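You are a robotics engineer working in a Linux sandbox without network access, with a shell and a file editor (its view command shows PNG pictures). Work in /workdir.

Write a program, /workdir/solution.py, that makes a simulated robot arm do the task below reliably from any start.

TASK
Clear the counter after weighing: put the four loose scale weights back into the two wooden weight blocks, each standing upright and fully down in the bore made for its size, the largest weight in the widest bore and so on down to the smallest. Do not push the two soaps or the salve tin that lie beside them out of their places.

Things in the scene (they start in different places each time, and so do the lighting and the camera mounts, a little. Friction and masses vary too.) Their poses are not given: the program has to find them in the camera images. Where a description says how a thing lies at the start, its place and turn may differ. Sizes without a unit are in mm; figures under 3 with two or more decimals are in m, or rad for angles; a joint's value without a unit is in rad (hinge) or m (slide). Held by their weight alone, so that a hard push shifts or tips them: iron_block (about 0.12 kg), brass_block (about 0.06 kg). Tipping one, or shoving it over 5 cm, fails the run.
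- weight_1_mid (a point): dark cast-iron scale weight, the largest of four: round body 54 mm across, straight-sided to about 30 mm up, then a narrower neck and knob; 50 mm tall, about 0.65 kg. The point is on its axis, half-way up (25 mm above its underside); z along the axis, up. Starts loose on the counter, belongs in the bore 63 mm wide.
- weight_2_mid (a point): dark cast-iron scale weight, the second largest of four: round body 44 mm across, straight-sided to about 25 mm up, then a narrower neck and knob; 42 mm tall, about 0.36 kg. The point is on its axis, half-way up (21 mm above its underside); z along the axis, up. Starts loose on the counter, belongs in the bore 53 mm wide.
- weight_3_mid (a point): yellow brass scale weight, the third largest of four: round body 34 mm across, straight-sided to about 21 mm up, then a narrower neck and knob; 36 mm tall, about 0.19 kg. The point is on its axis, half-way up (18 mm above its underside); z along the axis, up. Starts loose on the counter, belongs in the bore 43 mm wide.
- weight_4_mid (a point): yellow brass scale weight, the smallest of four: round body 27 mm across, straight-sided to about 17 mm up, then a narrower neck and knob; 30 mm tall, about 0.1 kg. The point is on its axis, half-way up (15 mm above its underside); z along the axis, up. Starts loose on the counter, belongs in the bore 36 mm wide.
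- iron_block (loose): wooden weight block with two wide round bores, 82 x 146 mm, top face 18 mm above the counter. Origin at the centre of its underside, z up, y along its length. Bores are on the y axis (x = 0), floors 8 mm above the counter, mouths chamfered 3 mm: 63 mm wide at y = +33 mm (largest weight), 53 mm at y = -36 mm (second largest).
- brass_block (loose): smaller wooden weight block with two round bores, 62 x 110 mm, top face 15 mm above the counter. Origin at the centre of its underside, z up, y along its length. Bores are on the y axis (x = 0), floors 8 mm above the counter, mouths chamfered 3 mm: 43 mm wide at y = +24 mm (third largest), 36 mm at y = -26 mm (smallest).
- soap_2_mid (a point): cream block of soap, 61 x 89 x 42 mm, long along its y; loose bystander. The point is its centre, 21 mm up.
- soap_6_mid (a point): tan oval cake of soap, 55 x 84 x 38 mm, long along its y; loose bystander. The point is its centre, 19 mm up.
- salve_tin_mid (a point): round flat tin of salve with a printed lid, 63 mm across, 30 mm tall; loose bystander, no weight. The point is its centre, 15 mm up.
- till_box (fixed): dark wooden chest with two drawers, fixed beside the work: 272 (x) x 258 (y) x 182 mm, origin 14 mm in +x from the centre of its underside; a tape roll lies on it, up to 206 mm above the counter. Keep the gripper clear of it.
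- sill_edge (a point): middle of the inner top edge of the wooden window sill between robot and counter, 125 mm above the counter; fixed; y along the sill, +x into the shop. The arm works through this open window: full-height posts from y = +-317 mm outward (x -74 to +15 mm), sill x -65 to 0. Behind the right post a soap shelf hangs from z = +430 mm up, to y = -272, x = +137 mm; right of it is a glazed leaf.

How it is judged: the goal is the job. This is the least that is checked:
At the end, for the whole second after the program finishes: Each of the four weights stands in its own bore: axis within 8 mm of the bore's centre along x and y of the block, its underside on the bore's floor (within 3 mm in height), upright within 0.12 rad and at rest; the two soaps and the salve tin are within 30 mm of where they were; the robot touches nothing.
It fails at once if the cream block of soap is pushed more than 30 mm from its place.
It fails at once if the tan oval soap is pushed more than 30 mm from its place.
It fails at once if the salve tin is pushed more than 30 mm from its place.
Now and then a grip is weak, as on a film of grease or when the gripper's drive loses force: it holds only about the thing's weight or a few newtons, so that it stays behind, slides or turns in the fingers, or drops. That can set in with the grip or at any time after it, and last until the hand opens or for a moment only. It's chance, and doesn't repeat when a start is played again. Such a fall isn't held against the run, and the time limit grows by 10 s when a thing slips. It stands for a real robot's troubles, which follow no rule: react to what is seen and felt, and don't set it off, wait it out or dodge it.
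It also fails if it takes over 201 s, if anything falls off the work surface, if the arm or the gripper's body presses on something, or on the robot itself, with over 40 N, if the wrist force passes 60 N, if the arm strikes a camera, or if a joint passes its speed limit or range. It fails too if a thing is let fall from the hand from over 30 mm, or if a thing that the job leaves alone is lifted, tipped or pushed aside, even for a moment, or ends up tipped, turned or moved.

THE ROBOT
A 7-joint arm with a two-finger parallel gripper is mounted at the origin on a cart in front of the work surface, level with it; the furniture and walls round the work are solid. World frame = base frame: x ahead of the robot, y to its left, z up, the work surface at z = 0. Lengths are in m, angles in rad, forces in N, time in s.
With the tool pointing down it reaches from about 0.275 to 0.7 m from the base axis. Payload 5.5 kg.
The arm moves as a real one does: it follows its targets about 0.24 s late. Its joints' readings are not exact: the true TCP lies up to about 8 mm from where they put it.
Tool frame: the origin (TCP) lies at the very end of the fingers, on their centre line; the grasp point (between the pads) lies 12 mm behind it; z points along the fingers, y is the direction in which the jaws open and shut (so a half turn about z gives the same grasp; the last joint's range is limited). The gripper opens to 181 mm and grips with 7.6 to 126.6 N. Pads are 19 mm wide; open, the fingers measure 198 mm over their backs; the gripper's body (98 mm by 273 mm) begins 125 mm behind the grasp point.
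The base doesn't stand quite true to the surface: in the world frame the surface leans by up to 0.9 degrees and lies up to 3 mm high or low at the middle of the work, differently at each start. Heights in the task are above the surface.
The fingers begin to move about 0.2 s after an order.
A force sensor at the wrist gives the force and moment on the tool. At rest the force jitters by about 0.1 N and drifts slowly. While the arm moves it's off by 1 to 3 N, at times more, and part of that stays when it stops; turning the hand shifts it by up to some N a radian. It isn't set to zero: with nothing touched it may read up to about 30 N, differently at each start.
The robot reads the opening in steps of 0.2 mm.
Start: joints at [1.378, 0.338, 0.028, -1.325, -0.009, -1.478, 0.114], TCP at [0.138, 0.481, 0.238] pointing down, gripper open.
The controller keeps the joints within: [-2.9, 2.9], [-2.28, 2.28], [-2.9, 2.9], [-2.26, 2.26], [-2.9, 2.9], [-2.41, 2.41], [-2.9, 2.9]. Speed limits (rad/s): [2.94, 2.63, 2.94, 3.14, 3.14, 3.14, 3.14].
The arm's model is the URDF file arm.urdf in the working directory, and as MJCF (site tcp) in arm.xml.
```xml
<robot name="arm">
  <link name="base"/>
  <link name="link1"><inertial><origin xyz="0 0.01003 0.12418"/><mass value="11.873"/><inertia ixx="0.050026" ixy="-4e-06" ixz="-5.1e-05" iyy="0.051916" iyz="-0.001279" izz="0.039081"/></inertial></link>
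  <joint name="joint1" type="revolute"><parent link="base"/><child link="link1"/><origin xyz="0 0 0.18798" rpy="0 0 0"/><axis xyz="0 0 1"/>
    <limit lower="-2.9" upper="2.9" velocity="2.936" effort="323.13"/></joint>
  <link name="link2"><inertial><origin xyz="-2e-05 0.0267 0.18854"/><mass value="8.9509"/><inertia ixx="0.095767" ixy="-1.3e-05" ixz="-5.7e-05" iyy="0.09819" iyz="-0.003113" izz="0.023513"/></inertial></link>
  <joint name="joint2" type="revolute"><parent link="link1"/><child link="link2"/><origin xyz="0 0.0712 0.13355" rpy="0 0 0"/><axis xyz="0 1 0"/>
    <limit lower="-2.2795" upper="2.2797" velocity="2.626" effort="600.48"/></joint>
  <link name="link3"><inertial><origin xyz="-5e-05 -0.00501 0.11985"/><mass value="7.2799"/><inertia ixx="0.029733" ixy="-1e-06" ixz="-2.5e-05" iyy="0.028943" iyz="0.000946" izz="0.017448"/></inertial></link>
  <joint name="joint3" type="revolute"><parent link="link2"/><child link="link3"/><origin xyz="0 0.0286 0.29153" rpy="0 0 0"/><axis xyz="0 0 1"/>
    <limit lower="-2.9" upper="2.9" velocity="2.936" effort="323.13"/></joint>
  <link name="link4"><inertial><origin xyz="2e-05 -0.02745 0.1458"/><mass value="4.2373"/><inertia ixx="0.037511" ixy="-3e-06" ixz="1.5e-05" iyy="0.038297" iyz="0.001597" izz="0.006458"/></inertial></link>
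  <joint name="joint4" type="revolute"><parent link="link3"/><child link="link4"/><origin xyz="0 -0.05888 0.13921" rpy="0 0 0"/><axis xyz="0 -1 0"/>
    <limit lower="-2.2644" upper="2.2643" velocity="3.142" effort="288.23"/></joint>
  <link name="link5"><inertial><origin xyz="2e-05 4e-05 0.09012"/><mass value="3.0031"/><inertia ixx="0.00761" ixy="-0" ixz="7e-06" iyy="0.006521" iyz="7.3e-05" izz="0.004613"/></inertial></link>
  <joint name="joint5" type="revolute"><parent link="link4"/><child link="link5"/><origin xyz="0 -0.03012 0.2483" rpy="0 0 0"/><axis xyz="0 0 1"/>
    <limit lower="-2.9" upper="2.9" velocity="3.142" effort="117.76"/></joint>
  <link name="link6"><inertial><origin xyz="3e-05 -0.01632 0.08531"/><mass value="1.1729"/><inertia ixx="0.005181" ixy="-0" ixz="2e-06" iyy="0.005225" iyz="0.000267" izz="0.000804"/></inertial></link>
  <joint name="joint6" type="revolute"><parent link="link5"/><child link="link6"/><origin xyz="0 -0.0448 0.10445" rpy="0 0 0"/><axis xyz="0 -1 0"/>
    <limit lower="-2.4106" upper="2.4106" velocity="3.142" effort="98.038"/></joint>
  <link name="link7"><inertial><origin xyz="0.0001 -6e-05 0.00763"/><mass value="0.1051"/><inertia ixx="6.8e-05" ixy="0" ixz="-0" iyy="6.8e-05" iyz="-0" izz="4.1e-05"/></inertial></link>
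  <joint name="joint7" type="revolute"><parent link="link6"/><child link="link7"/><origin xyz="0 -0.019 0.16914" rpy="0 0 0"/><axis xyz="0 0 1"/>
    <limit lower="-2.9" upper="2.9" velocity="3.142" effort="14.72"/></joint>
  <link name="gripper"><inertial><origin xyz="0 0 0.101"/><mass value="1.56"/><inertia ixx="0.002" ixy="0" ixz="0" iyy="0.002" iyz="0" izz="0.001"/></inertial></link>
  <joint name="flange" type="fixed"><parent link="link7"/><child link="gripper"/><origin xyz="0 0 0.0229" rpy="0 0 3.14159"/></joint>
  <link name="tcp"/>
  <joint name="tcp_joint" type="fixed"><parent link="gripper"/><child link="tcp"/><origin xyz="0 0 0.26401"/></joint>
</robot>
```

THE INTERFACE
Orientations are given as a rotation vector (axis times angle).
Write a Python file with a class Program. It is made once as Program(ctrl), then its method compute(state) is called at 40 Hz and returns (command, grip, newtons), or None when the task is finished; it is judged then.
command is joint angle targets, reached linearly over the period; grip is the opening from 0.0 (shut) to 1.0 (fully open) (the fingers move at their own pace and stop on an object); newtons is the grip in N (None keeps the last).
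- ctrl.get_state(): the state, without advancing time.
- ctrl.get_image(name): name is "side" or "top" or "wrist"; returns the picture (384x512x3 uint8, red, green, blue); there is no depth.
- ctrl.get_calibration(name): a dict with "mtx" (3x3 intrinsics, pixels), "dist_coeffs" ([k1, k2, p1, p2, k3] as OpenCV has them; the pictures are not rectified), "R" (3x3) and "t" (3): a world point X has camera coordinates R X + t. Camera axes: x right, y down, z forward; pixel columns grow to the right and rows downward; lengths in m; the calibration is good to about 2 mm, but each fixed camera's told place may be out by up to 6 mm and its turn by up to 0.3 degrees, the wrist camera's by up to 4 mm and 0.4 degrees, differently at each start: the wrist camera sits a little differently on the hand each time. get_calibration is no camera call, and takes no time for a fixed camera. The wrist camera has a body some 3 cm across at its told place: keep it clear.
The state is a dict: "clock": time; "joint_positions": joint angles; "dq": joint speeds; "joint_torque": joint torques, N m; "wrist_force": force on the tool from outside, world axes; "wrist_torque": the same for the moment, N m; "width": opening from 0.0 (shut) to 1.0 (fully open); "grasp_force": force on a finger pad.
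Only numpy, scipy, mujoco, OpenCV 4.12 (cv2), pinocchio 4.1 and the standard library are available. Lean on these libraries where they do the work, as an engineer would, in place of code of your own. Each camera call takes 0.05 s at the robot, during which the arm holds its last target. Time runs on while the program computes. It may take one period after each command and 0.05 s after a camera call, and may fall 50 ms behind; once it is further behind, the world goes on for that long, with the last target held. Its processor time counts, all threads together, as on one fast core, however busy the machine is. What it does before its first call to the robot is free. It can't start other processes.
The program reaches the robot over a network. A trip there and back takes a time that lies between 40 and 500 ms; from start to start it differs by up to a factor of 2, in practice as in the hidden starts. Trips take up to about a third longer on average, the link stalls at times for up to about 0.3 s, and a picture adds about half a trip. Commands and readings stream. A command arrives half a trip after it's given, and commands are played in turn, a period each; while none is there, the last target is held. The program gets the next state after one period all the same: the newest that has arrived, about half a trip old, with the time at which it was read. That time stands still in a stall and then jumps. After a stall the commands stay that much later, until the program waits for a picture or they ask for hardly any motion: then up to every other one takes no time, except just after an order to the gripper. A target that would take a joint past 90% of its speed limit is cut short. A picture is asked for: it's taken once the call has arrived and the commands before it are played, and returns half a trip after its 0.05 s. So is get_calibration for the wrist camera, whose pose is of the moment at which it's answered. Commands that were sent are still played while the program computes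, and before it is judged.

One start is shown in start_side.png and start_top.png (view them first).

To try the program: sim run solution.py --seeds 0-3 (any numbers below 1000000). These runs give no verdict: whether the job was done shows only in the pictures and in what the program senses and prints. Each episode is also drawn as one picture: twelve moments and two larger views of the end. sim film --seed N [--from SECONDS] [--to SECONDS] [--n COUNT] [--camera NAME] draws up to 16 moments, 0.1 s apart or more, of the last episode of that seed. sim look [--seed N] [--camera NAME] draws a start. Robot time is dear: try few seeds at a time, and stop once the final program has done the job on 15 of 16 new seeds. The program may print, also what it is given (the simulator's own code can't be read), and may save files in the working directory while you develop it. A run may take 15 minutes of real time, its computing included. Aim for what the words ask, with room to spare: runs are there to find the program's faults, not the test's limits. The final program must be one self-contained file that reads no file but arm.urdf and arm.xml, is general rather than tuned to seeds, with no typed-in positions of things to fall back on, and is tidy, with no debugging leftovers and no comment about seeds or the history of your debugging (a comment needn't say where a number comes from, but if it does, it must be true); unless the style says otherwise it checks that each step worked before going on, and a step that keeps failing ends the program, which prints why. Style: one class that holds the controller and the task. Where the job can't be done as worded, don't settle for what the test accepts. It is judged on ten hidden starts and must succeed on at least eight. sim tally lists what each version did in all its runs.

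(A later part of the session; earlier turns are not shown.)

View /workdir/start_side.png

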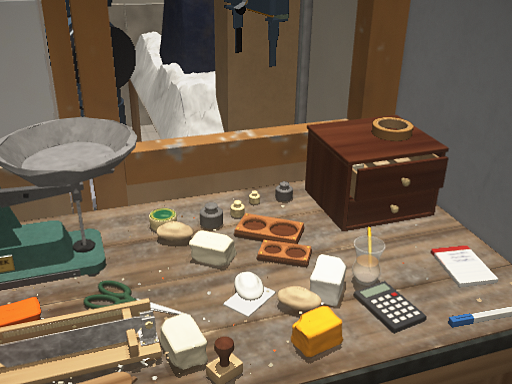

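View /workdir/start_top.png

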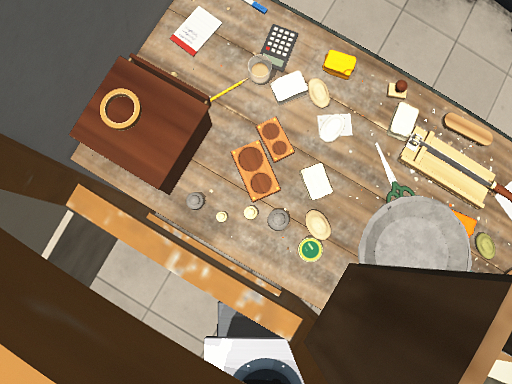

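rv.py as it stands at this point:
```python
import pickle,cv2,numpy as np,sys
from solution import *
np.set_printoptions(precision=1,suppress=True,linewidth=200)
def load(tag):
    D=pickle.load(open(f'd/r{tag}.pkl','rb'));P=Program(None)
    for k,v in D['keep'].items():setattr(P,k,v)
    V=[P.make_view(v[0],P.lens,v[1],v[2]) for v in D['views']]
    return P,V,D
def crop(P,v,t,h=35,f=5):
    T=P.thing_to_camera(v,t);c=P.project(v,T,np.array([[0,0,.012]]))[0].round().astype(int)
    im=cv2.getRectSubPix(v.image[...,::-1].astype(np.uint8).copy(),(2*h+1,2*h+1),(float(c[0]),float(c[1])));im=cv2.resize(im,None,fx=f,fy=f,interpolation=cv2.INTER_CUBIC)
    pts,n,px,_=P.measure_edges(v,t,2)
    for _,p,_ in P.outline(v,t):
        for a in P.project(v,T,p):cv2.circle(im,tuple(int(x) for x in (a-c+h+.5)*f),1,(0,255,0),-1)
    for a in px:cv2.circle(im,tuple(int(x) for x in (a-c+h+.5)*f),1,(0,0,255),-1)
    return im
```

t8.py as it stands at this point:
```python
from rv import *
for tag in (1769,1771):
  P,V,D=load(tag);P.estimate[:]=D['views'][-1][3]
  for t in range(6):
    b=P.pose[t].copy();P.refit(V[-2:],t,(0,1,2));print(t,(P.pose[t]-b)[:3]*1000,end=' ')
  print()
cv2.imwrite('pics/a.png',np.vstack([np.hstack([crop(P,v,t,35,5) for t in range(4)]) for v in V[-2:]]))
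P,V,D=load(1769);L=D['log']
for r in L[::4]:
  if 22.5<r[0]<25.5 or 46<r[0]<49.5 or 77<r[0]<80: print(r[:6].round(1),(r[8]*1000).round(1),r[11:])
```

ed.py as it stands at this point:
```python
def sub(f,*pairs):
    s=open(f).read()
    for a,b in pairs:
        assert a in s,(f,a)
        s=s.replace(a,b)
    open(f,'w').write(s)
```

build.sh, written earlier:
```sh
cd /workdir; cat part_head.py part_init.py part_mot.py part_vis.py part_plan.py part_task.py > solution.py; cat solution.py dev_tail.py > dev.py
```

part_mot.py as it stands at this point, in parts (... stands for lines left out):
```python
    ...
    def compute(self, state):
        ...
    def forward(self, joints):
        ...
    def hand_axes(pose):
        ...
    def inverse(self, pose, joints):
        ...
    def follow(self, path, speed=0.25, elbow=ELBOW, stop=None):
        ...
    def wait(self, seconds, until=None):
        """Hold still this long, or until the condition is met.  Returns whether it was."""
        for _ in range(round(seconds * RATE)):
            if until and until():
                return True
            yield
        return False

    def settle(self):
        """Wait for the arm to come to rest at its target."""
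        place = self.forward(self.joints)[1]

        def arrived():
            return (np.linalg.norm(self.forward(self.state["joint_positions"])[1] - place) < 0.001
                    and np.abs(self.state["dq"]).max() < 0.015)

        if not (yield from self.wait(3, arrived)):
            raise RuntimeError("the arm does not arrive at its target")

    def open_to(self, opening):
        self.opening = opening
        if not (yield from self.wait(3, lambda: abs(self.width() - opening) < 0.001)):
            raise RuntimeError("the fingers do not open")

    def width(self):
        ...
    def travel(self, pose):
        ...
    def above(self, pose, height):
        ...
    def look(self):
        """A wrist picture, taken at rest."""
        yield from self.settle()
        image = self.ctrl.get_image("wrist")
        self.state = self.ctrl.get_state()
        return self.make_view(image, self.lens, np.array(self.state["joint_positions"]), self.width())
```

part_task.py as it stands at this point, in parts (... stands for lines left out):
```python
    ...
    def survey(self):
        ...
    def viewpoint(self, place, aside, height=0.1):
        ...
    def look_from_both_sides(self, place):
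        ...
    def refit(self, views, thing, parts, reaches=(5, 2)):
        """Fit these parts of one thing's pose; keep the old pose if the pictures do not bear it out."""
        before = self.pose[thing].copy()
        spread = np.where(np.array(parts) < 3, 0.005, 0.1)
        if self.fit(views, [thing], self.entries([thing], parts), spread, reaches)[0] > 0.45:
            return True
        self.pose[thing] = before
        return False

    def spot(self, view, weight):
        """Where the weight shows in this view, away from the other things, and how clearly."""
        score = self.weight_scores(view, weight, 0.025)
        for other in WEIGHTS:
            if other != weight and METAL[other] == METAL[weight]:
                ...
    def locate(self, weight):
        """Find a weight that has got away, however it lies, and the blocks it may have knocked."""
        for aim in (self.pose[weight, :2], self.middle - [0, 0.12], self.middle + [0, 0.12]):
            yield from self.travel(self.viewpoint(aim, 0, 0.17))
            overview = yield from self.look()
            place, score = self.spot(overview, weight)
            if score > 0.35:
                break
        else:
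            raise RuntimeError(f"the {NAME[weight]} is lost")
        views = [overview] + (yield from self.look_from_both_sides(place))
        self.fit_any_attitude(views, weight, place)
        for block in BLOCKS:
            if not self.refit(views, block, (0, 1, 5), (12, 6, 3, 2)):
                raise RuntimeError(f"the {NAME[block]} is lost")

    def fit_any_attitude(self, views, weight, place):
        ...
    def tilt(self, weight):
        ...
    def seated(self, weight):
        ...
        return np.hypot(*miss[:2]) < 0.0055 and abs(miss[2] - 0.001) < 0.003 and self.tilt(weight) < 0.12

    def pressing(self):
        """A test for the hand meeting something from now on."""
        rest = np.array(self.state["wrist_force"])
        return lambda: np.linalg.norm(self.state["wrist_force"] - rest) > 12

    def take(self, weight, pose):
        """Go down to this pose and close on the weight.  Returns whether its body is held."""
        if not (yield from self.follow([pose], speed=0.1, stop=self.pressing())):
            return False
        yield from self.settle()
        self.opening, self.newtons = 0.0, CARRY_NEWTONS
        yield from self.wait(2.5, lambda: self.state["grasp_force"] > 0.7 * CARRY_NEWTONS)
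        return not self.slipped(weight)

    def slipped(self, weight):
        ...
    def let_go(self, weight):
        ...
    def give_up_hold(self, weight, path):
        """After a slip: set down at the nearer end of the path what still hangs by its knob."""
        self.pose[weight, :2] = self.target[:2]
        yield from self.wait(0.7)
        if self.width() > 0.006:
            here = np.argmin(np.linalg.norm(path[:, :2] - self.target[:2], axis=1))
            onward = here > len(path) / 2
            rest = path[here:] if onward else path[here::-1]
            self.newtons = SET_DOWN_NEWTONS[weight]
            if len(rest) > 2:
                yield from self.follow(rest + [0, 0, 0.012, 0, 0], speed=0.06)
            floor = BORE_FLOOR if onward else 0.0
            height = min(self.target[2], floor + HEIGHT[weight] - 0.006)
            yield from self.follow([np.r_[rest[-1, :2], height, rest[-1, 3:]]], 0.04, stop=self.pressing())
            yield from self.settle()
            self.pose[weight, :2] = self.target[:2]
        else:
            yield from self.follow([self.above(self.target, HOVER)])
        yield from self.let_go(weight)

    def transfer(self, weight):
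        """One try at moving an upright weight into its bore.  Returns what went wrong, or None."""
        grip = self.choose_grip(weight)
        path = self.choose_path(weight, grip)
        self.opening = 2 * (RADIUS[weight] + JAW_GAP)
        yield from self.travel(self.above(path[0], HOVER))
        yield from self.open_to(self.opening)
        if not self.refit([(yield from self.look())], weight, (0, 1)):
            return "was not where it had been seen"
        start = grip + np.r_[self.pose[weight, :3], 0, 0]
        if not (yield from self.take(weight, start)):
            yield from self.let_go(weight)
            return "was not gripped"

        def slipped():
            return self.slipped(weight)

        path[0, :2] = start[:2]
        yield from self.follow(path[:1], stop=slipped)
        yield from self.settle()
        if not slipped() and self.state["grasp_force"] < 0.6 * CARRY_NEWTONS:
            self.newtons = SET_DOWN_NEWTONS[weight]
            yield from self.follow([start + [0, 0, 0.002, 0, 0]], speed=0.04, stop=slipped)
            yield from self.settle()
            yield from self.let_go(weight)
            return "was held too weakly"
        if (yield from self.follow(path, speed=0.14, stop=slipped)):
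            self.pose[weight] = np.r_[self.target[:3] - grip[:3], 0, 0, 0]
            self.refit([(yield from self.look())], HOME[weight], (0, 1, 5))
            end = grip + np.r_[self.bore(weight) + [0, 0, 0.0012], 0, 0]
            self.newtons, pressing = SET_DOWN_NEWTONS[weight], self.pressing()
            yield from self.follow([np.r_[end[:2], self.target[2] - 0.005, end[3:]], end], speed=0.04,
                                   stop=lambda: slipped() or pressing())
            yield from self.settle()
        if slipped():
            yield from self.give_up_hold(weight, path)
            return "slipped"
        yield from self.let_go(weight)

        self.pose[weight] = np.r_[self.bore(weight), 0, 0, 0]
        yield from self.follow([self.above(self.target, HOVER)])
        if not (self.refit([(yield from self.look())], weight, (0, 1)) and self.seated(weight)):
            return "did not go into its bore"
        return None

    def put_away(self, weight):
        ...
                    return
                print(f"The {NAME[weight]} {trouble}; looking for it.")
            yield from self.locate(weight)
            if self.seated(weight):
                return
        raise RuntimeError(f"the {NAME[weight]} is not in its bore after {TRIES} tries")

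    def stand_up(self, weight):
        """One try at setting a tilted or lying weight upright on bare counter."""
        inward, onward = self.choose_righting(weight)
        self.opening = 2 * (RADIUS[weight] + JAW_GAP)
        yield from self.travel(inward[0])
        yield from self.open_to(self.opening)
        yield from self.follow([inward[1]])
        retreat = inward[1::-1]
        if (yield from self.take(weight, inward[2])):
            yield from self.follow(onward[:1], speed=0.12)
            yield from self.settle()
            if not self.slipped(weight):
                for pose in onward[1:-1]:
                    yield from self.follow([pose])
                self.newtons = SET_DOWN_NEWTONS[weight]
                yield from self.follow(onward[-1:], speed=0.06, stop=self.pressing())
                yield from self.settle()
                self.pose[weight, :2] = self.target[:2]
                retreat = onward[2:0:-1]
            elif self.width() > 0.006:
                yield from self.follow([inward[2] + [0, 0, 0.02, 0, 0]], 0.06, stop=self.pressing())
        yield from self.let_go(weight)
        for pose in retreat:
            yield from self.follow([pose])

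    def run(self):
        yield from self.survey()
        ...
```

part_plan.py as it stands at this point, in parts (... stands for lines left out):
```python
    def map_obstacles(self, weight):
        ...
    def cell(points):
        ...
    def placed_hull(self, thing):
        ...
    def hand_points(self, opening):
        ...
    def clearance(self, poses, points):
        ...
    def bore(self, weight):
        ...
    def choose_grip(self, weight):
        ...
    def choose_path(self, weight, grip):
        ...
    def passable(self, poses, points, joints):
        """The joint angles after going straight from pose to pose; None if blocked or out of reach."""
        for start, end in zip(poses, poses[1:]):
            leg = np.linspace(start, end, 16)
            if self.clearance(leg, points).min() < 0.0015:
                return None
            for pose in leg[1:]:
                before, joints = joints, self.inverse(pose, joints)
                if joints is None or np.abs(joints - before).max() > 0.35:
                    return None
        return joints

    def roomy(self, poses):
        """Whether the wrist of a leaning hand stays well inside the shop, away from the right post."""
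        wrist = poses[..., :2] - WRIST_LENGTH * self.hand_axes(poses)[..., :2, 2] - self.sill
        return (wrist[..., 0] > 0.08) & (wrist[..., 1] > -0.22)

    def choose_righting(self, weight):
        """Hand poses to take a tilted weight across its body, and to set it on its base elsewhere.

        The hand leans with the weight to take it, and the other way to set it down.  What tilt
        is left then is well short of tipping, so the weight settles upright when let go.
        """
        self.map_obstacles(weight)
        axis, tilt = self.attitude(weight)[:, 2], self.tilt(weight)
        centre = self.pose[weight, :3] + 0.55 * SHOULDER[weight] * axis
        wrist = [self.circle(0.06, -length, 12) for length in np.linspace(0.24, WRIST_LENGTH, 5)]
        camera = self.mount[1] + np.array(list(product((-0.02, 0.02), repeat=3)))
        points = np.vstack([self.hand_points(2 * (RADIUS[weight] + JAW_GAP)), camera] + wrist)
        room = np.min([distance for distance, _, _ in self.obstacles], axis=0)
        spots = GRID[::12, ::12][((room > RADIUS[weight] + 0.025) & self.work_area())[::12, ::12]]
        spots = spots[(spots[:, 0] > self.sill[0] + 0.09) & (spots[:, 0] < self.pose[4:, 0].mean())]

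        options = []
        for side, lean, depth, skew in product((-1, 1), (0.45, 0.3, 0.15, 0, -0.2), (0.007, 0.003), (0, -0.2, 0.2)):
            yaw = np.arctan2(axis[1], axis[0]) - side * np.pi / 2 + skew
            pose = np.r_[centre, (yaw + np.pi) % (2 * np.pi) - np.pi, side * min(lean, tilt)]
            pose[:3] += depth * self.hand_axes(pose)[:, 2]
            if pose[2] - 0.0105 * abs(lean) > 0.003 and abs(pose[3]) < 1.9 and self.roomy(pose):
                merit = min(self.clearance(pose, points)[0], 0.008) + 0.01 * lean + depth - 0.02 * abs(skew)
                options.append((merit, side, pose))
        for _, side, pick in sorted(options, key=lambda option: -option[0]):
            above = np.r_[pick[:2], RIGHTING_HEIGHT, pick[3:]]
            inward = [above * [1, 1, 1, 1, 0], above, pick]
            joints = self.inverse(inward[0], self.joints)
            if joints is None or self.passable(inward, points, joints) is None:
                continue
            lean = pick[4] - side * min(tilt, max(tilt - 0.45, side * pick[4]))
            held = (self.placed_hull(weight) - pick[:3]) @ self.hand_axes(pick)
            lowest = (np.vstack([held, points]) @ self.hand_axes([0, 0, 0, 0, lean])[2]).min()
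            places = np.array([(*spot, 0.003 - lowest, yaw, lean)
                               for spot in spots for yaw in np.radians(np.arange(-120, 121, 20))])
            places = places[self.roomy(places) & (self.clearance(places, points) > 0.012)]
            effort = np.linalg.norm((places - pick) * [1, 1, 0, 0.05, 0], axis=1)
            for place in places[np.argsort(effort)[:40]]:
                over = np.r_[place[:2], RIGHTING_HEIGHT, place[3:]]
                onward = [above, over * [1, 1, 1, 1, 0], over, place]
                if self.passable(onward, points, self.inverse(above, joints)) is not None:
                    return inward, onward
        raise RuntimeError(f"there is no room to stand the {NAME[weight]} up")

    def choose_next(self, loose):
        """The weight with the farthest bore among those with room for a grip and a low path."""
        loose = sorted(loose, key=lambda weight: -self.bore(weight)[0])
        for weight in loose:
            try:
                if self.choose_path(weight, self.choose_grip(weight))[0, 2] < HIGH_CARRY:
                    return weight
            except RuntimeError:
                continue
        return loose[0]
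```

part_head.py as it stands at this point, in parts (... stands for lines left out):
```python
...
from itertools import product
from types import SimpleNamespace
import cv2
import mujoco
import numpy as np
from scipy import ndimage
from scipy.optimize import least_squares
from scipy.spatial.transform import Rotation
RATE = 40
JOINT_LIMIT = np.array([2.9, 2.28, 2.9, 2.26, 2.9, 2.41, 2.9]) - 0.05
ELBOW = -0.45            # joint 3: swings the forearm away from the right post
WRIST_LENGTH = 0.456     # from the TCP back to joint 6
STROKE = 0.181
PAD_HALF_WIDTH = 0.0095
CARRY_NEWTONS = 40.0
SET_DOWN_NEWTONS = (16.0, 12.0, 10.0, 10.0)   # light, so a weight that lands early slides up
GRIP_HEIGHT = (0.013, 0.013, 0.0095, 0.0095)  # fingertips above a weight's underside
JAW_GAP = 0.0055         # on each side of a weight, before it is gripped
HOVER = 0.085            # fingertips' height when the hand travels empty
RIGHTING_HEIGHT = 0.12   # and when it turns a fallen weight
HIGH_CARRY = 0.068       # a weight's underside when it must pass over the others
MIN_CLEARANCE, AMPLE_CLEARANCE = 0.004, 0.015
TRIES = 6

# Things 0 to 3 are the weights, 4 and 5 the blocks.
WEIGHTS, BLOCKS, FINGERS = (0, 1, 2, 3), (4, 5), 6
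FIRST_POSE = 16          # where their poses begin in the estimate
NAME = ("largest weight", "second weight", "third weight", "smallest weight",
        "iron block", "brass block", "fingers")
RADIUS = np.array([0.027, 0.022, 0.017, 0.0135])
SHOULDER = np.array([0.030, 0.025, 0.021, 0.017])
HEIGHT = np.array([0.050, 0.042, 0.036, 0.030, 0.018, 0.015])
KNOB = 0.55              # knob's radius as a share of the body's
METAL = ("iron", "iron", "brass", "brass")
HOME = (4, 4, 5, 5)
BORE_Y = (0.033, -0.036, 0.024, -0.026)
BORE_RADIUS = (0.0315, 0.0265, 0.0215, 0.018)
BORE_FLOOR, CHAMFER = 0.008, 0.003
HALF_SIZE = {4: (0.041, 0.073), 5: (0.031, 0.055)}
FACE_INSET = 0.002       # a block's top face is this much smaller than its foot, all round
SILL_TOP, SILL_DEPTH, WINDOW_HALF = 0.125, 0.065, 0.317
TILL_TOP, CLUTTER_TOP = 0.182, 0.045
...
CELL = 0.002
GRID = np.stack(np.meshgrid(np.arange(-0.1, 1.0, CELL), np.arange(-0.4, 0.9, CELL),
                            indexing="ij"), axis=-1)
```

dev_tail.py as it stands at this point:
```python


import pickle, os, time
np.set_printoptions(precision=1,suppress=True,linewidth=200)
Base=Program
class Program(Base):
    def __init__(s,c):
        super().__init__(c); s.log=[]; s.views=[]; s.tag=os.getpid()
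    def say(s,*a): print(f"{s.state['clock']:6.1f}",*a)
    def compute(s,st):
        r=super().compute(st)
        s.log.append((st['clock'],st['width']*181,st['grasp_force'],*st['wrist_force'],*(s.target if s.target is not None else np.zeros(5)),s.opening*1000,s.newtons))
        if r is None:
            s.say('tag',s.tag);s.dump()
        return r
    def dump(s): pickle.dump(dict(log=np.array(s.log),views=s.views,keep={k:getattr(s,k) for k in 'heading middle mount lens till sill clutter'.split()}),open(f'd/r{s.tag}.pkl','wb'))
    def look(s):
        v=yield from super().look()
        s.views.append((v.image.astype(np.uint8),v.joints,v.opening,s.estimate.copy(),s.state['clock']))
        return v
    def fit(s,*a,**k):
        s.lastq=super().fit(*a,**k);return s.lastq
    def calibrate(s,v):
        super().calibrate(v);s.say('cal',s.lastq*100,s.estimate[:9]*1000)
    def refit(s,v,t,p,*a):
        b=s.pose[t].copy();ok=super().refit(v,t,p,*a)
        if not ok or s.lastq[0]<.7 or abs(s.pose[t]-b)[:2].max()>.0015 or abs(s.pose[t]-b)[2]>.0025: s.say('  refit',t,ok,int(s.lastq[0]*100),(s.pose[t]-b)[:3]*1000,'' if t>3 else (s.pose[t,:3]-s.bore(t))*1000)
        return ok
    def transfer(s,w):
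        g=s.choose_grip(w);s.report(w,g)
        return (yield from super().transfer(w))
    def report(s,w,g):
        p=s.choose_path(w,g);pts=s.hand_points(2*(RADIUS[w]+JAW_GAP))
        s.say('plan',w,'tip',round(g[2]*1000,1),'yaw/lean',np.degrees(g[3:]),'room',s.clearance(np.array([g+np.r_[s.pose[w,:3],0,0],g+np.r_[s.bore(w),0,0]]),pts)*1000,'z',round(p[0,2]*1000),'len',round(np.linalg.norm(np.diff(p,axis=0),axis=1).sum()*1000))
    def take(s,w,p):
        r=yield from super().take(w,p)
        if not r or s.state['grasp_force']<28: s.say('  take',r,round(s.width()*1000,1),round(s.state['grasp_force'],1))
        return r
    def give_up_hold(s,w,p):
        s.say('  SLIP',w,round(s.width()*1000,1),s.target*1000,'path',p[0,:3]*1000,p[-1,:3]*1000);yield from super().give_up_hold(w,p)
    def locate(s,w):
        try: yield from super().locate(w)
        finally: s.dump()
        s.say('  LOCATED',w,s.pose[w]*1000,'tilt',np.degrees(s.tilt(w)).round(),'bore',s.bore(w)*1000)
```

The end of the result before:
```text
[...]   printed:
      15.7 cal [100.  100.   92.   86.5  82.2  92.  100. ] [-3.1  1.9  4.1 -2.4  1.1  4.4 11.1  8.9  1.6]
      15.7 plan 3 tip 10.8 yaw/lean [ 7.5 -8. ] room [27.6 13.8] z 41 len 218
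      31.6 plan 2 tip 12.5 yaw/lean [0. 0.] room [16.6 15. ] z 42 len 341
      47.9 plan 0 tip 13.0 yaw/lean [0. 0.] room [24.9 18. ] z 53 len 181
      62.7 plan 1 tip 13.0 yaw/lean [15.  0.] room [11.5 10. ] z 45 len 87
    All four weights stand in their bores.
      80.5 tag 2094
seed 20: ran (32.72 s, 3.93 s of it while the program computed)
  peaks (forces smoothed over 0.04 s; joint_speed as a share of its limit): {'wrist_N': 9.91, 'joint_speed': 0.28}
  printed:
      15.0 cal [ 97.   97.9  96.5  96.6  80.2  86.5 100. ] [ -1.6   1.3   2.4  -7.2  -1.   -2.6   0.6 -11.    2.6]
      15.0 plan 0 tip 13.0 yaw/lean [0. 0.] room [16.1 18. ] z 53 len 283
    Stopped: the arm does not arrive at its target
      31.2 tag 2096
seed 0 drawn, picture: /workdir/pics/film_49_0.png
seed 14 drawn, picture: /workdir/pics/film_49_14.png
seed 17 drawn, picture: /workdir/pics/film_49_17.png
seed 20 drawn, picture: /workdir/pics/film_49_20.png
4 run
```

```bash
cd /workdir; cat > t8.py <<'E'
from rv import *
for tag in (2091,2096):
  P,V,D=load(tag);L=D['log']
  print(L[-1,6:9]*1000, [ (round(v[4],1)) for v in D['views']])
  for r in L[-220::8]: print(r[:6].round(1),(r[8]*1000).round(1),r[11:])
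E
python t8.py
```

```text
[600.8 430.9  23.5] [6.9, 9.5, 11.7, 14.4, 16.9, 21.4, 30.7]
[28.7 52.1 39.9  5.1  4.4 -9.5] 53.0 [ 0. 40.]
[29.  52.1 39.9  4.4  3.8 -9.1] 53.0 [ 0. 40.]
[29.1 52.1 39.9  4.4  4.2 -9.4] 53.0 [ 0. 40.]
[29.4 52.1 39.9  4.5  4.2 -9.3] 53.0 [ 0. 40.]
[29.5 52.1 39.9  4.7  3.4 -9.5] 53.0 [ 0. 40.]
[29.8 52.1 39.9  5.   3.8 -9.4] 53.0 [ 0. 40.]
[30.  52.1 39.9  4.8  3.5 -9.3] 53.0 [ 0. 40.]
[30.7 52.1 39.9  4.6  3.9 -9.3] 52.9 [ 0. 16.]
[30.9 52.1 39.9  4.6  3.9 -9.3] 49.4 [ 0. 16.]
[31.1 52.5 15.9  4.9  3.8 -9.3] 42.4 [ 0. 16.]
[31.3 52.5 15.9  4.9  4.  -9. ] 34.1 [ 0. 16.]
[31.5 52.5 15.9  3.6  4.1 -8.8] 27.1 [ 0. 16.]
[31.7 52.5 15.9  5.   4.1 -8.8] 23.7 [ 0. 16.]
[31.9 52.5 15.9  5.   3.6 -9.4] 23.5 [ 0. 16.]
[32.1 52.5 15.9  4.5  3.9 -9.6] 23.5 [ 0. 16.]
[32.3 52.5 15.9  4.9  3.9 -9.4] 23.5 [ 0. 16.]
[32.5 52.5 16.   2.3  3.8  0.2] 23.5 [ 0. 16.]
[32.7 52.5 16.1  2.8  5.5  5.9] 23.5 [ 0. 16.]
[32.9 52.5 16.1  2.5  5.4  6.5] 23.5 [ 0. 16.]
[33.1 52.5 16.1  2.5  5.3  6.5] 23.5 [ 0. 16.]
[33.3 52.5 16.1  2.6  5.3  6.5] 23.5 [ 0. 16.]
[33.5 52.5 16.1  2.6  5.4  6.7] 23.5 [ 0. 16.]
[33.7 52.5 16.1  2.5  5.3  6.7] 23.5 [ 0. 16.]
[33.9 52.5 16.1  2.5  5.3  6.7] 23.5 [ 0. 16.]
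[34.1 52.5 16.1  2.5  5.4  6.5] 23.5 [ 0. 16.]
[34.3 52.5 16.1  2.6  5.4  6.7] 23.5 [ 0. 16.]
[34.5 52.5 16.1  2.5  5.3  6.5] 23.5 [ 0. 16.]
[34.7 52.5 16.1  2.6  5.4  6.7] 23.5 [ 0. 16.]
[589.  312.7  22.2] [6.4, 8.6, 10.6, 13.0, 15.0, 19.1, 27.0]
[25.3 52.9 40.  10.1 -1.8 -6.5] 53.0 [ 0. 40.]
[25.5 52.9 40.  10.  -1.2 -5.3] 53.0 [ 0. 40.]
[25.7 52.9 40.   9.8 -1.9 -5.5] 53.0 [ 0. 40.]
[25.9 52.9 40.   9.6 -1.6 -5.1] 53.0 [ 0. 40.]
[26.1 52.9 40.   9.7 -1.8 -6. ] 53.0 [ 0. 40.]
[26.3 52.9 40.  10.2 -1.9 -5.4] 53.0 [ 0. 40.]
[26.5 52.9 40.   9.9 -1.8 -5.9] 53.0 [ 0. 40.]
[27.1 52.9 40.   9.7 -1.5 -5.6] 52.4 [ 0. 16.]
[27.3 53.2 16.   9.1 -1.7 -6.1] 48.1 [ 0. 16.]
[27.5 53.2 16.   9.3 -1.4 -5.3] 40.7 [ 0. 16.]
[27.7 53.2 16.   8.2 -1.2 -5.4] 32.4 [ 0. 16.]
[27.9 53.2 16.  10.  -1.2 -5.4] 25.7 [ 0. 16.]
[28.1 53.2 16.  10.4 -2.2 -5.4] 22.3 [ 0. 16.]
[28.3 53.2 16.  10.1 -1.3 -5.8] 22.2 [ 0. 16.]
[28.5 53.2 16.   9.6 -1.5 -5.7] 22.2 [ 0. 16.]
[28.7 53.2 16.   6.7 -1.5  9.2] 22.2 [ 0. 16.]
[28.9 53.2 16.   5.3 -0.7 10. ] 22.2 [ 0. 16.]
[29.1 53.2 16.   5.1 -0.6 10.2] 22.2 [ 0. 16.]
[29.3 53.2 16.   5.1 -0.7 10.3] 22.2 [ 0. 16.]
[29.5 53.2 16.   5.1 -0.7 10. ] 22.2 [ 0. 16.]
[29.7 53.2 16.   5.  -0.6 10.3] 22.2 [ 0. 16.]
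[29.9 53.2 16.   5.1 -0.7 10.3] 22.2 [ 0. 16.]
[30.1 53.2 16.   5.  -0.6 10.5] 22.2 [ 0. 16.]
[30.3 53.2 16.   5.1 -0.6 10.1] 22.2 [ 0. 16.]
[30.5 53.2 16.   4.9 -0.6 10.3] 22.2 [ 0. 16.]
[30.7 53.2 16.   5.2 -0.8 10.4] 22.2 [ 0. 16.]
[30.9 53.2 16.   5.1 -0.6 10.5] 22.2 [ 0. 16.]
[31.1 53.2 16.   5.1 -0.8 10.3] 22.2 [ 0. 16.]
```

```bash
cd /workdir; python - <<'E'
from ed import sub
sub('part_mot.py',('''    def settle(self):
        """Wait for the arm to come to rest at its target."""''','''    def settle(self, slack=0.001):
        """Wait for the arm to come to rest this close to its target.  Returns whether it did."""'''),
("- place) < 0.001","- place) < slack"),
('''        if not (yield from self.wait(3, arrived)):
            raise RuntimeError("the arm does not arrive at its target")
''','''        return (yield from self.wait(3, arrived))
'''),
('''        yield from self.settle()
        image''','''        if not (yield from self.settle()):
            raise RuntimeError("the arm does not arrive at its target")
        image'''))
s=open('part_task.py').read()
s=s.replace('''        if not (yield from self.follow([pose], speed=0.1, stop=self.pressing())):
            return False
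        yield from self.settle()
''','''        reached = yield from self.follow([pose], speed=0.1, stop=self.pressing())
        if not (reached and (yield from self.settle())):
            return False
''')
s=s.replace('''            yield from self.settle()
        if slipped():''','''            yield from self.settle(TOUCH_SLACK)
        if slipped():''').replace('''            yield from self.settle()
            self.pose''','''            yield from self.settle(TOUCH_SLACK)
            self.pose''').replace('''            yield from self.settle()
            yield from self.let_go''','''            yield from self.settle(TOUCH_SLACK)
            yield from self.let_go''').replace('''                yield from self.settle()
                self.pose''','''                yield from self.settle(TOUCH_SLACK)
                self.pose''')
open('part_task.py','w').write(s)
sub('part_head.py',("TRIES =","TOUCH_SLACK = 0.003      # how far short of its target a weight's landing may stop the arm\nTRIES ="))
E
grep -n "settle" part_task.py
cat > drop_tail.py <<'E'

Dev=Program
class Program(Dev):
    """let two weights go just above a block's edge or a bore's rim"""
    def transfer(s,w):
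        if not hasattr(s,'todo'):
            s.rng=np.random.default_rng(int(s.pose[0,0]*1e3)); s.todo=dict(zip(s.rng.permutation(4)[:2].tolist(),('edge',s.rng.choice(['edge','rim']))))
        if w not in s.todo: return (yield from super().transfer(w))
        kind=s.todo.pop(w); g=s.choose_grip(w); path=s.choose_path(w,g); b=HOME[w]
        s.opening=2*(RADIUS[w]+JAW_GAP)
        yield from s.travel(s.above(path[0],HOVER)); yield from s.open_to(s.opening)
        yield from s.take(w,g+np.r_[s.pose[w,:3],0,0]); yield from s.follow(path[:1])
        fine=np.array([np.interp(np.linspace(0,29,600),np.arange(30),c) for c in path.T]).T
        if kind=='edge': k=np.argmax(np.minimum(s.distance_to(4,fine[:,:2]),s.distance_to(5,fine[:,:2]))<s.rng.uniform(.001,.5*RADIUS[w]))
        else: k=np.argmax(np.linalg.norm(fine[:,:2]-s.bore(w)[:2],axis=1)<s.rng.uniform(.008,.02))
        yield from s.follow(fine[:k+1:5],.14)
        p=s.target.copy();p[2]=g[2]+.024; yield from s.follow([p]); yield from s.settle()
        s.say('TEST DROP',w,kind,p*1000)
        yield from s.open_to(2*RADIUS[w]+.02); s.pose[w,:2]=p[:2]; yield from s.wait(.5)
        return 'was dropped for a test'
    def stand_up(s,w):
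        i,o=s.choose_righting(w);s.say('right',i[2]*1000,o[-1]*1000)
        yield from super().stand_up(w)
E
echo 'cat dev.py drop_tail.py > drop.py' >> build.sh; sh build.sh; sim run drop.py --seeds 14,20,7,9
```

```text
108:        if not (reached and (yield from self.settle())):
134:            yield from self.settle(TOUCH_SLACK)
159:        yield from self.settle()
163:            yield from self.settle(TOUCH_SLACK)
173:            yield from self.settle(TOUCH_SLACK)
210:            yield from self.settle()
216:                yield from self.settle(TOUCH_SLACK)
seed 14: ran (40.78 s, 5.12 s of it while the program computed)
  peaks (forces smoothed over 0.04 s; joint_speed as a share of its limit): {'wrist_N': 8.19, 'joint_speed': 0.33}
  printed:
      16.9 cal [ 99.5  99.5  89.5  81.2  90.3  90.3 100. ] [ 0.7  0.5  1.8 -3.  -1.2 -0.5  5.9 -6.4  2.5]
      28.4 TEST DROP 0 edge [ 546.1  432.7   38.3    0.  -140. ]
    The largest weight was dropped for a test; looking for it.
      38.2   refit 4 True 85 [ 5.3 -1.6  0. ] 
      38.2   LOCATED 0 [ 552.9  435.9   11.1 -223.6 -491.4    0. ] tilt 31.0 bore [606.3 428.4   8. ]
    The largest weight is tilted; standing it up.
    Stopped: there is no room to stand the largest weight up
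      38.2 tag 2207
seed 20: ran (160.02 s, 8.86 s of it while the program computed)
  peaks (forces smoothed over 0.04 s; joint_speed as a share of its limit): {'wrist_N': 8.43, 'joint_speed': 0.48}
  printed:
      15.0 cal [ 97.   97.9  96.5  96.6  80.2  86.5 100. ] [ -1.6   1.3   2.4  -7.2  -1.   -2.6   0.6 -11.    2.6]
      15.0 plan 0 tip 13.0 yaw/lean [0. 0.] room [16.1 18. ] z 53 len 283
      39.3 TEST DROP 1 edge [507.1 266.1  37.    0.    0. ]
    The second weight was dropped for a test; looking for it.
      48.0   LOCATED 1 [ 512.6  269.1   12.6 -360.5 -664.9    0. ] tilt 43.0 bore [555.2 252.5   8. ]
    The second weight is tilted; standing it up.
      48.0 right [ 507.   272.1   16.3 1074.   450. ] [428.  272.   15.3 349.1   0. ]
      70.3   LOCATED 1 [428.2 268.9   0.    0.    0.    0. ] tilt 0.0 bore [555.3 252.2   8. ]
      70.3 plan 1 tip 13.0 yaw/lean [0. 0.] room [25.2 18. ] z 45 len 129
      83.0 plan 2 tip 9.5 yaw/lean [0. 0.] room [28.3 15. ] z 40 len 99
     102.2 TEST DROP 3 edge [458.5 307.3  33.5   0.    0. ]
    The smallest weight was dropped for a test; looking for it.
     110.9   LOCATED 3 [ 413.   296.2   11.8 1213.7 1043.3    0. ] tilt 92.0 bore [476.  334.7   8. ]
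    The smallest weight is tilted; standing it up.
     110.9 right [ 418.4  289.9    4.6  710.  -150. ] [  380.    368.     13.1 -2094.4  1000.5]
     141.8   LOCATED 3 [391.5 361.3   0.    0.    0.    0. ] tilt 0.0 bore [476.  334.5   8. ]
     141.8 plan 3 tip 9.5 yaw/lean [0. 0.] room [26.6 15. ] z 40 len 89
    All four weights stand in their bores.
     158.5 tag 2208
seed 7: ran (39.47 s, 5.13 s of it while the program computed)
  peaks (forces smoothed over 0.04 s; joint_speed as a share of its limit): {'wrist_N': 8.54, 'joint_speed': 0.29}
  printed:
      17.1 cal [ 99.5  96.3  93.   98.5  86.7  91.8 100. ] [-1.4  3.   2.  -7.1  2.5 -4.  16.1  1.6  3. ]
      26.9 TEST DROP 0 edge [495.8 309.3  37.    0.    0. ]
    The largest weight was dropped for a test; looking for it.
      36.9   refit 5 True 93 [-0.2  3.7  0. ] 
      36.9   LOCATED 0 [ 506.8  289.9   26.3 1437.8 -936.5    0. ] tilt 98.0 bore [615.9 398.8   8. ]
    The largest weight is tilted; standing it up.
    Stopped: there is no room to stand the largest weight up
      36.9 tag 2210
seed 9: ran (35.73 s, 5.01 s of it while the program computed)
  peaks (forces smoothed over 0.04 s; joint_speed as a share of its limit): {'wrist_N': 7.17, 'joint_speed': 0.28}
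  printed:
      15.6 cal [ 92.5  97.   90.   87.2  88.   97.7 100. ] [-0.1 -0.8  2.4  2.  -1.2  0.5 -8.8  6.6  0.9]
      23.9 TEST DROP 0 edge [432.9 392.1  37.    0.    0. ]
    The largest weight was dropped for a test; looking for it.
      33.2   refit 5 True 96 [ 2.3 -0.6  0. ] 
      33.2   LOCATED 0 [ 425.9  395.1    6.9  -62.4 -340.9    0. ] tilt 20.0 bore [584.4 419.2   8. ]
    The largest weight is tilted; standing it up.
    Stopped: there is no room to stand the largest weight up
      33.2 tag 2212
seed 7 drawn, picture: /workdir/pics/film_53_7.png
seed 9 drawn, picture: /workdir/pics/film_53_9.png
seed 14 drawn, picture: /workdir/pics/film_53_14.png
seed 20 drawn, picture: /workdir/pics/film_53_20.png
4 run
```

```bash
cd /workdir; cat > t10.py <<'E'
from rv import *
rows=[]
for tag,w in ((2207,0),(2210,0),(2212,0)):
  P,V,D=load(tag);P.estimate[:]=D['views'][-1][3]
  pl,sc=P.spot(V[-3],w);P.fit_any_attitude(V[-3:],w,pl)
  for b in BLOCKS:P.refit(V[-3:],b,(0,1,5),(12,6,3,2))
  rows.append(np.hstack([crop(P,v,w,60,4) for v in V[-3:]]));print(sc,P.till*1000)
  pickle.dump(P.estimate,open(f'd/e{tag}.pkl','wb'))
cv2.imwrite('pics/a.png',np.vstack(rows))
E
python t10.py
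```

View /workdir/pics/a.png

```text
0.37631094 [[321.6 481.2]
 [603.6 809.2]]
0.7297673 [[319.8 484.1]
 [603.8 808.1]]
0.7144051 [[317.8 487.6]
 [597.8 809.6]]
```

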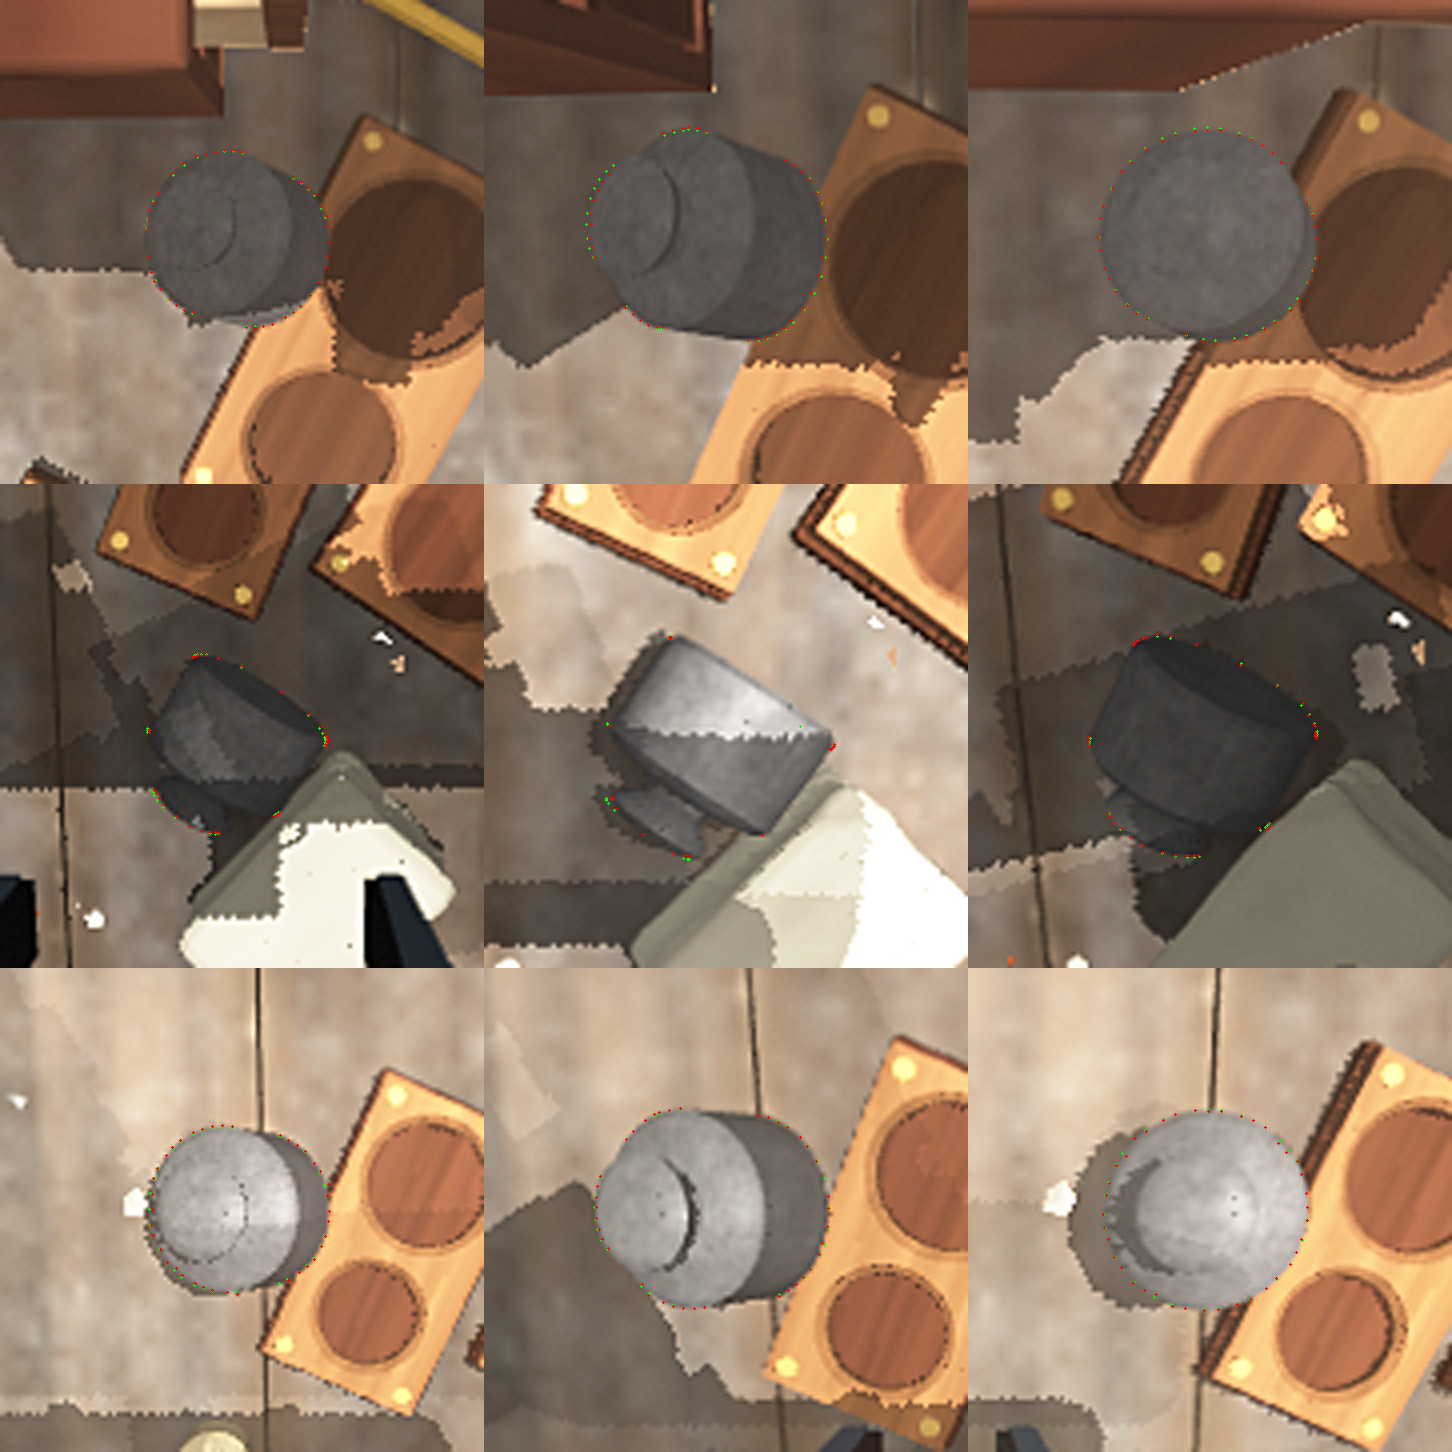

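```bash
cd /workdir; python - <<'E'
from ed import sub
s=open('part_plan.py').read()
i=s.index("    def choose_righting");j=s.index("    def choose_next")
s=s[:i]+'''    def arm_points(self, opening):
        """Points on the hand, the camera and the wrist, all of which a deep lean brings low."""
        wrist = [self.circle(0.06, -length, 12) for length in np.linspace(0.24, WRIST_LENGTH, 5)]
        camera = self.mount[1] + np.array(list(product((-0.02, 0.02), repeat=3)))
        return np.vstack([self.hand_points(opening), camera] + wrist)

    def rescue_grips(self, weight):
        """Grips on a tilted or lying weight, best first: (pose, opening, whether square across it)."""
        axis, tilt, hull = self.attitude(weight)[:, 2], self.tilt(weight), self.placed_hull(weight)
        centre = self.pose[weight, :3] + 0.55 * SHOULDER[weight] * axis
        yaws = (np.arctan2(axis[1], axis[0]) + np.radians(np.arange(0, 360, 15))) % (2 * np.pi) - np.pi
        grips = []
        for yaw in yaws[np.abs(yaws) < 1.9]:
            jaws = np.array([np.cos(yaw), np.sin(yaw), 0])
            extent = (hull - centre) @ jaws
            opening, square = np.ptp(extent) + 2 * JAW_GAP, abs(axis @ jaws) < 0.27
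            side = np.sign(np.cross(jaws, axis)[2])
            points = self.arm_points(opening)
            for lean, depth in product((0.45, 0.3, 0.15, 0, -0.15), (0.007, 0.003)):
                pose = np.r_[centre + jaws * (extent.max() + extent.min()) / 2, yaw, side * min(lean, tilt)]
                pose[:3] += depth * self.hand_axes(pose)[:, 2]
                room = self.clearance(pose, points)[0]
                if room > RESCUE_CLEARANCE and pose[2] - 0.0105 * abs(lean) > 0.003 and self.roomy(pose):
                    merit = (min(room, 0.008) + depth + (0.01 + 0.01 * lean if square else -0.01 * abs(lean))
                             - 0.01 * abs(axis @ jaws) * np.sqrt(1 - (axis @ jaws) ** 2))
                    grips.append((merit, pose, opening, square))
        return [grip[1:] for grip in sorted(grips, key=lambda grip: -grip[0])]

    def choose_righting(self, weight):
        """The opening, the poses to take a tilted or lying weight, and those to set it down.

        Held square across, it is turned by leaning the hand until it will settle upright when let
        go.  Otherwise it is only moved to open counter, where it settles or is gripped anew.
        """
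        self.map_obstacles(weight)
        room = np.min([distance for distance, _, _ in self.obstacles], axis=0)
        bare = ((room > RADIUS[weight] + 0.025) & self.work_area()
                & (GRID[..., 0] > self.sill[0] + 0.09) & (GRID[..., 0] < self.pose[4:, 0].mean()))
        spots = GRID[::10, ::10][bare[::10, ::10]]
        for pick, opening, square in self.rescue_grips(weight)[:25] if len(spots) else []:
            points = self.arm_points(opening)
            above = np.r_[pick[:2], RIGHTING_HEIGHT, pick[3:]]
            inward = [above * [1, 1, 1, 1, 0], above, pick]
            joints = self.inverse(inward[0], self.joints)
            if joints is None or self.passable(inward, points, joints) is None:
                continue
            held = (self.placed_hull(weight) - pick[:3]) @ self.hand_axes(pick)
            axis = self.attitude(weight)[:, 2] @ self.hand_axes(pick)
            upright = -np.arctan2(axis[0], -axis[2])
            lean = np.clip(0, upright - SETTLING_TILT, upright + SETTLING_TILT) if square else 0.0
            if square and abs(upright) < SETTLING_TILT:
                lean = upright
            lowest = (np.vstack([held, points]) @ self.hand_axes([0, 0, 0, 0, lean])[2]).min()
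            places = np.array([(*spot, 0.004 - lowest, yaw, lean)
                               for spot in spots for yaw in np.radians(np.arange(-120, 121, 20))])
            places = places[self.roomy(places) & (self.clearance(places, points) > 0.012)]
            cost = np.linalg.norm((places - pick) * [1, 1, 0, 0.05, 0], axis=1)
            if not square and self.tilt(weight) > 0.7:
                cost += 0.3 * np.abs(self.hand_axes(places)[:, 0] @ axis) - 6 * room[self.cell(places)]
            for place in places[np.argsort(cost)[:20]]:
                over = np.r_[place[:2], RIGHTING_HEIGHT, place[3:]]
                onward = [above, over * [1, 1, 1, 1, 0], over, place]
                if self.passable(onward, points, self.inverse(above, joints)) is not None:
                    return opening, inward, onward
        raise RuntimeError(f"there is no room to stand the {NAME[weight]} up")

'''+s[j:]
s=s.replace("min() < 0.0015:","min() < RESCUE_CLEARANCE:")
open('part_plan.py','w').write(s)
sub('part_head.py',("MIN_CLEARANCE, AMPLE_CLEARANCE = 0.004, 0.015\n","RESCUE_CLEARANCE, MIN_CLEARANCE, AMPLE_CLEARANCE = 0.001, 0.003, 0.015\nSETTLING_TILT = 0.45     # a weight let go at this tilt falls back on its base\n"))
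s=open('part_task.py').read()
i=s.index("    def stand_up");j=s.index("    def run(")
s=s[:i]+'''    def stand_up(self, weight):
        """One try at setting a tilted or lying weight upright on bare counter."""
        opening, inward, onward = self.choose_righting(weight)
        self.opening = opening
        yield from self.travel(inward[0])
        yield from self.open_to(opening)
        yield from self.follow([inward[1]])
        retreat = inward[1::-1]
        if (yield from self.take(inward[2])) and self.width() > RADIUS[weight]:
            yield from self.follow(onward[:1], speed=0.12)
            yield from self.settle()
            if self.width() > 0.006:
                for pose in onward[1:-1]:
                    yield from self.follow([pose])
                yield from self.set_down(weight, onward[-1:], speed=0.08)
                self.pose[weight, :2] = self.target[:2]
                retreat = onward[2:0:-1]
        yield from self.open_to(opening)
        for pose in retreat:
            yield from self.follow([pose])

'''+s[j:]
open('part_task.py','w').write(s)
sub('part_task.py',
('''    def take(self, weight, pose):
        """Go down to this pose and close on the weight.  Returns whether its body is held."""''','''    def take(self, pose):
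        """Go down to this pose and close the fingers.  Returns False if something is in the way."""'''),
('''        return not self.slipped(weight)

''','''        return True

    def set_down(self, weight, path, speed=0.04, stop=None):
        """Lower the weight with a light grip, until the path ends or it is felt to land."""
        self.newtons, pressing = SET_DOWN_NEWTONS[weight], self.pressing()
        yield from self.follow(path, speed, stop=lambda: pressing() or bool(stop and stop()))
        yield from self.settle(TOUCH_SLACK)

'''),
("if not (yield from self.take(weight, start)):","if not (yield from self.take(start)) or self.slipped(weight):"),
('''            self.newtons = SET_DOWN_NEWTONS[weight]
            if len(rest)''','''            if len(rest)'''),
('''            yield from self.follow([np.r_[rest[-1, :2], height, rest[-1, 3:]]], 0.04, stop=self.pressing())
            yield from self.settle(TOUCH_SLACK)
''','''            yield from self.set_down(weight, [np.r_[rest[-1, :2], height, rest[-1, 3:]]])
'''),
('''            self.newtons = SET_DOWN_NEWTONS[weight]
            yield from self.follow([start + [0, 0, 0.002, 0, 0]], speed=0.04, stop=slipped)
            yield from self.settle(TOUCH_SLACK)
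''','''            yield from self.set_down(weight, [start + [0, 0, 0.002, 0, 0]], stop=slipped)
'''),
('''            self.newtons, pressing = SET_DOWN_NEWTONS[weight], self.pressing()
            yield from self.follow([np.r_[end[:2], self.target[2] - 0.005, end[3:]], end], speed=0.04,
                                   stop=lambda: slipped() or pressing())
            yield from self.settle(TOUCH_SLACK)
''','''            centred = np.r_[end[:2], self.target[2] - 0.005, end[3:]]
            yield from self.set_down(weight, [centred, end], stop=slipped)
'''),
("if score > 0.35:","if score > 0.3:"))
sub('dev_tail.py',("def take(s,w,p)","def take(s,p)"),("take(w,p)","take(p)"))
sub('drop_tail.py',("s.take(w,g","s.take(g"),("i,o=s.choose","_,i,o=s.choose"))
E
sh build.sh; cat > t11.py <<'E'
from rv import *
import time
for tag in (2207,2210,2212):
  P,V,D=load(tag);P.estimate[:]=pickle.load(open(f'd/e{tag}.pkl','rb'));P.joints=V[-1].joints.copy();P.joints[2]=ELBOW;t=time.process_time()
  try:op,i,o=P.choose_righting(0);print(round(time.process_time()-t,1),op,i[2]*1000,o[-1]*1000)
  except RuntimeError as e:print(e,len(P.rescue_grips(0)))
for tag in (1769,1771):
  P,V,D=load(tag);P.estimate[:]=D['views'][5][3];P.joints=V[0].joints.copy();P.joints[2]=ELBOW
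  for w in (0,3):
    b=P.pose[w].copy()
    for k in range(8):
      d=k*np.pi/4;P.pose[w,3:]=np.pi/2*np.array([np.cos(d),np.sin(d),0]);P.pose[w,:3]=np.r_[b[:2],RADIUS[w]]-P.attitude(w)[:,2]*SHOULDER[w]/2
      t=time.process_time()
      try:_,i,o=P.choose_righting(w);print(w,k,round(time.process_time()-t,1),np.degrees(i[2][3:]),(o[-1][:3]-np.r_[P.sill,0])*1000,np.degrees(o[-1][3:]))
      except RuntimeError as e:print(w,k,round(time.process_time()-t,1),e)
    P.pose[w]=b
E
OMP_NUM_THREADS=1 python t11.py
```

```text
0.2 0.07246338216103139 [ 545.7  439.9   22.3   96.6 -150. ] [340.  400.   29.8   0.    0. ]
0.2 0.06822564537163406 [493.9 272.6  17.  731.7  -0. ] [ 380.   300.    25.7 1396.3    0. ]
0.2 0.0716646010234602 [420.8 396.2  19.4  80.9   0. ] [380.  400.   25.2   0.    0. ]
0 0 0.2 [  0.  -17.2] [ 90.4 -14.5  25.4] [-100.   47.]
0 1 0.2 [ 45.  -25.8] [ 90.4 -14.5  24.7] [-100.    38.4]
0 2 0.2 [ 0. -0.] [ 90.4 -94.5  24. ] [-80.   0.]
0 3 0.2 [-30.    8.6] [90.4 25.5 27.3] [ 60.  -55.6]
0 4 0.2 [ 0.  17.2] [90.4 45.5 25.4] [ 40. -47.]
0 5 0.2 [-45.   0.] [ 90.4 -94.5  24. ] [-80.   0.]
0 6 0.2 [0. 0.] [ 90.4 -94.5  24. ] [-80.   0.]
0 7 0.3 [-15.  -0.] [90.4  5.5 24. ] [20.  0.]
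3 0 0.2 [90. -0.] [ 90.4 -74.5  10.5] [80.  0.]
3 1 0.2 [ 60.  -17.2] [ 90.4 -54.5  13.6] [-100.   47.]
3 2 0.2 [-90.   17.2] [ 90.4 -54.5  13.1] [ 80. -47.]
3 3 0.2 [-45.   17.2] [ 90.4 -54.5  13.1] [ 80. -47.]
3 4 0.2 [-90.   0.] [ 90.4 -74.5  10.5] [-80.   0.]
3 5 0.3 [60.   8.6] [210.4  85.5  16.7] [ 40.  -55.6]
3 6 0.4 [90.   8.6] [210.4  85.5  16.1] [ 40.  -55.6]
3 7 0.4 [-30.  -17.2] [ 90.4 -54.5  16.3] [-100.   47.]
0 0 0.2 [ 15.  -17.2] [107.7 -16.4  26.5] [-100.   47.]
0 1 0.2 [ 45.  -25.8] [107.7 -16.4  24.7] [-100.    38.4]
0 2 0.2 [ 0. -0.] [107.7 -36.4  24. ] [-80.   0.]
0 3 0.2 [-45.    8.6] [107.7 -16.4  26.2] [ 60.  -55.6]
0 4 0.2 [-15.   17.2] [107.7 -16.4  26.5] [ 60. -47.]
0 5 0.2 [-45.    8.6] [107.7 -36.4  24. ] [-80.   0.]
0 6 0.2 [-15.    8.6] [107.7 -36.4  24.5] [-100.    0.]
0 7 0.3 [ 45.  -17.2] [107.7 -36.4  24. ] [80.  0.]
3 0 1.1 [90. -0.] [107.7 -96.4  10.5] [80.  0.]
3 1 0.2 [ 45.  -17.2] [ 127.7 -116.4   13.1] [-40.  47.]
3 2 0.2 [-90.   17.2] [ 127.7 -116.4   13.1] [ 80. -47.]
3 3 0.2 [-45.   17.2] [ 127.7 -116.4   13.1] [ 80. -47.]
3 4 0.3 [-15.   17.2] [ 127.7 -116.4   13.6] [ 80. -47.]
3 5 0.7 [-45.   0.] [107.7 -96.4  10.5] [-80.   0.]
3 6 0.8 [0. 0.] [107.7 -96.4  10.5] [-80.   0.]
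3 7 0.8 [45. -0.] [107.7 -96.4  10.5] [80.  0.]
```

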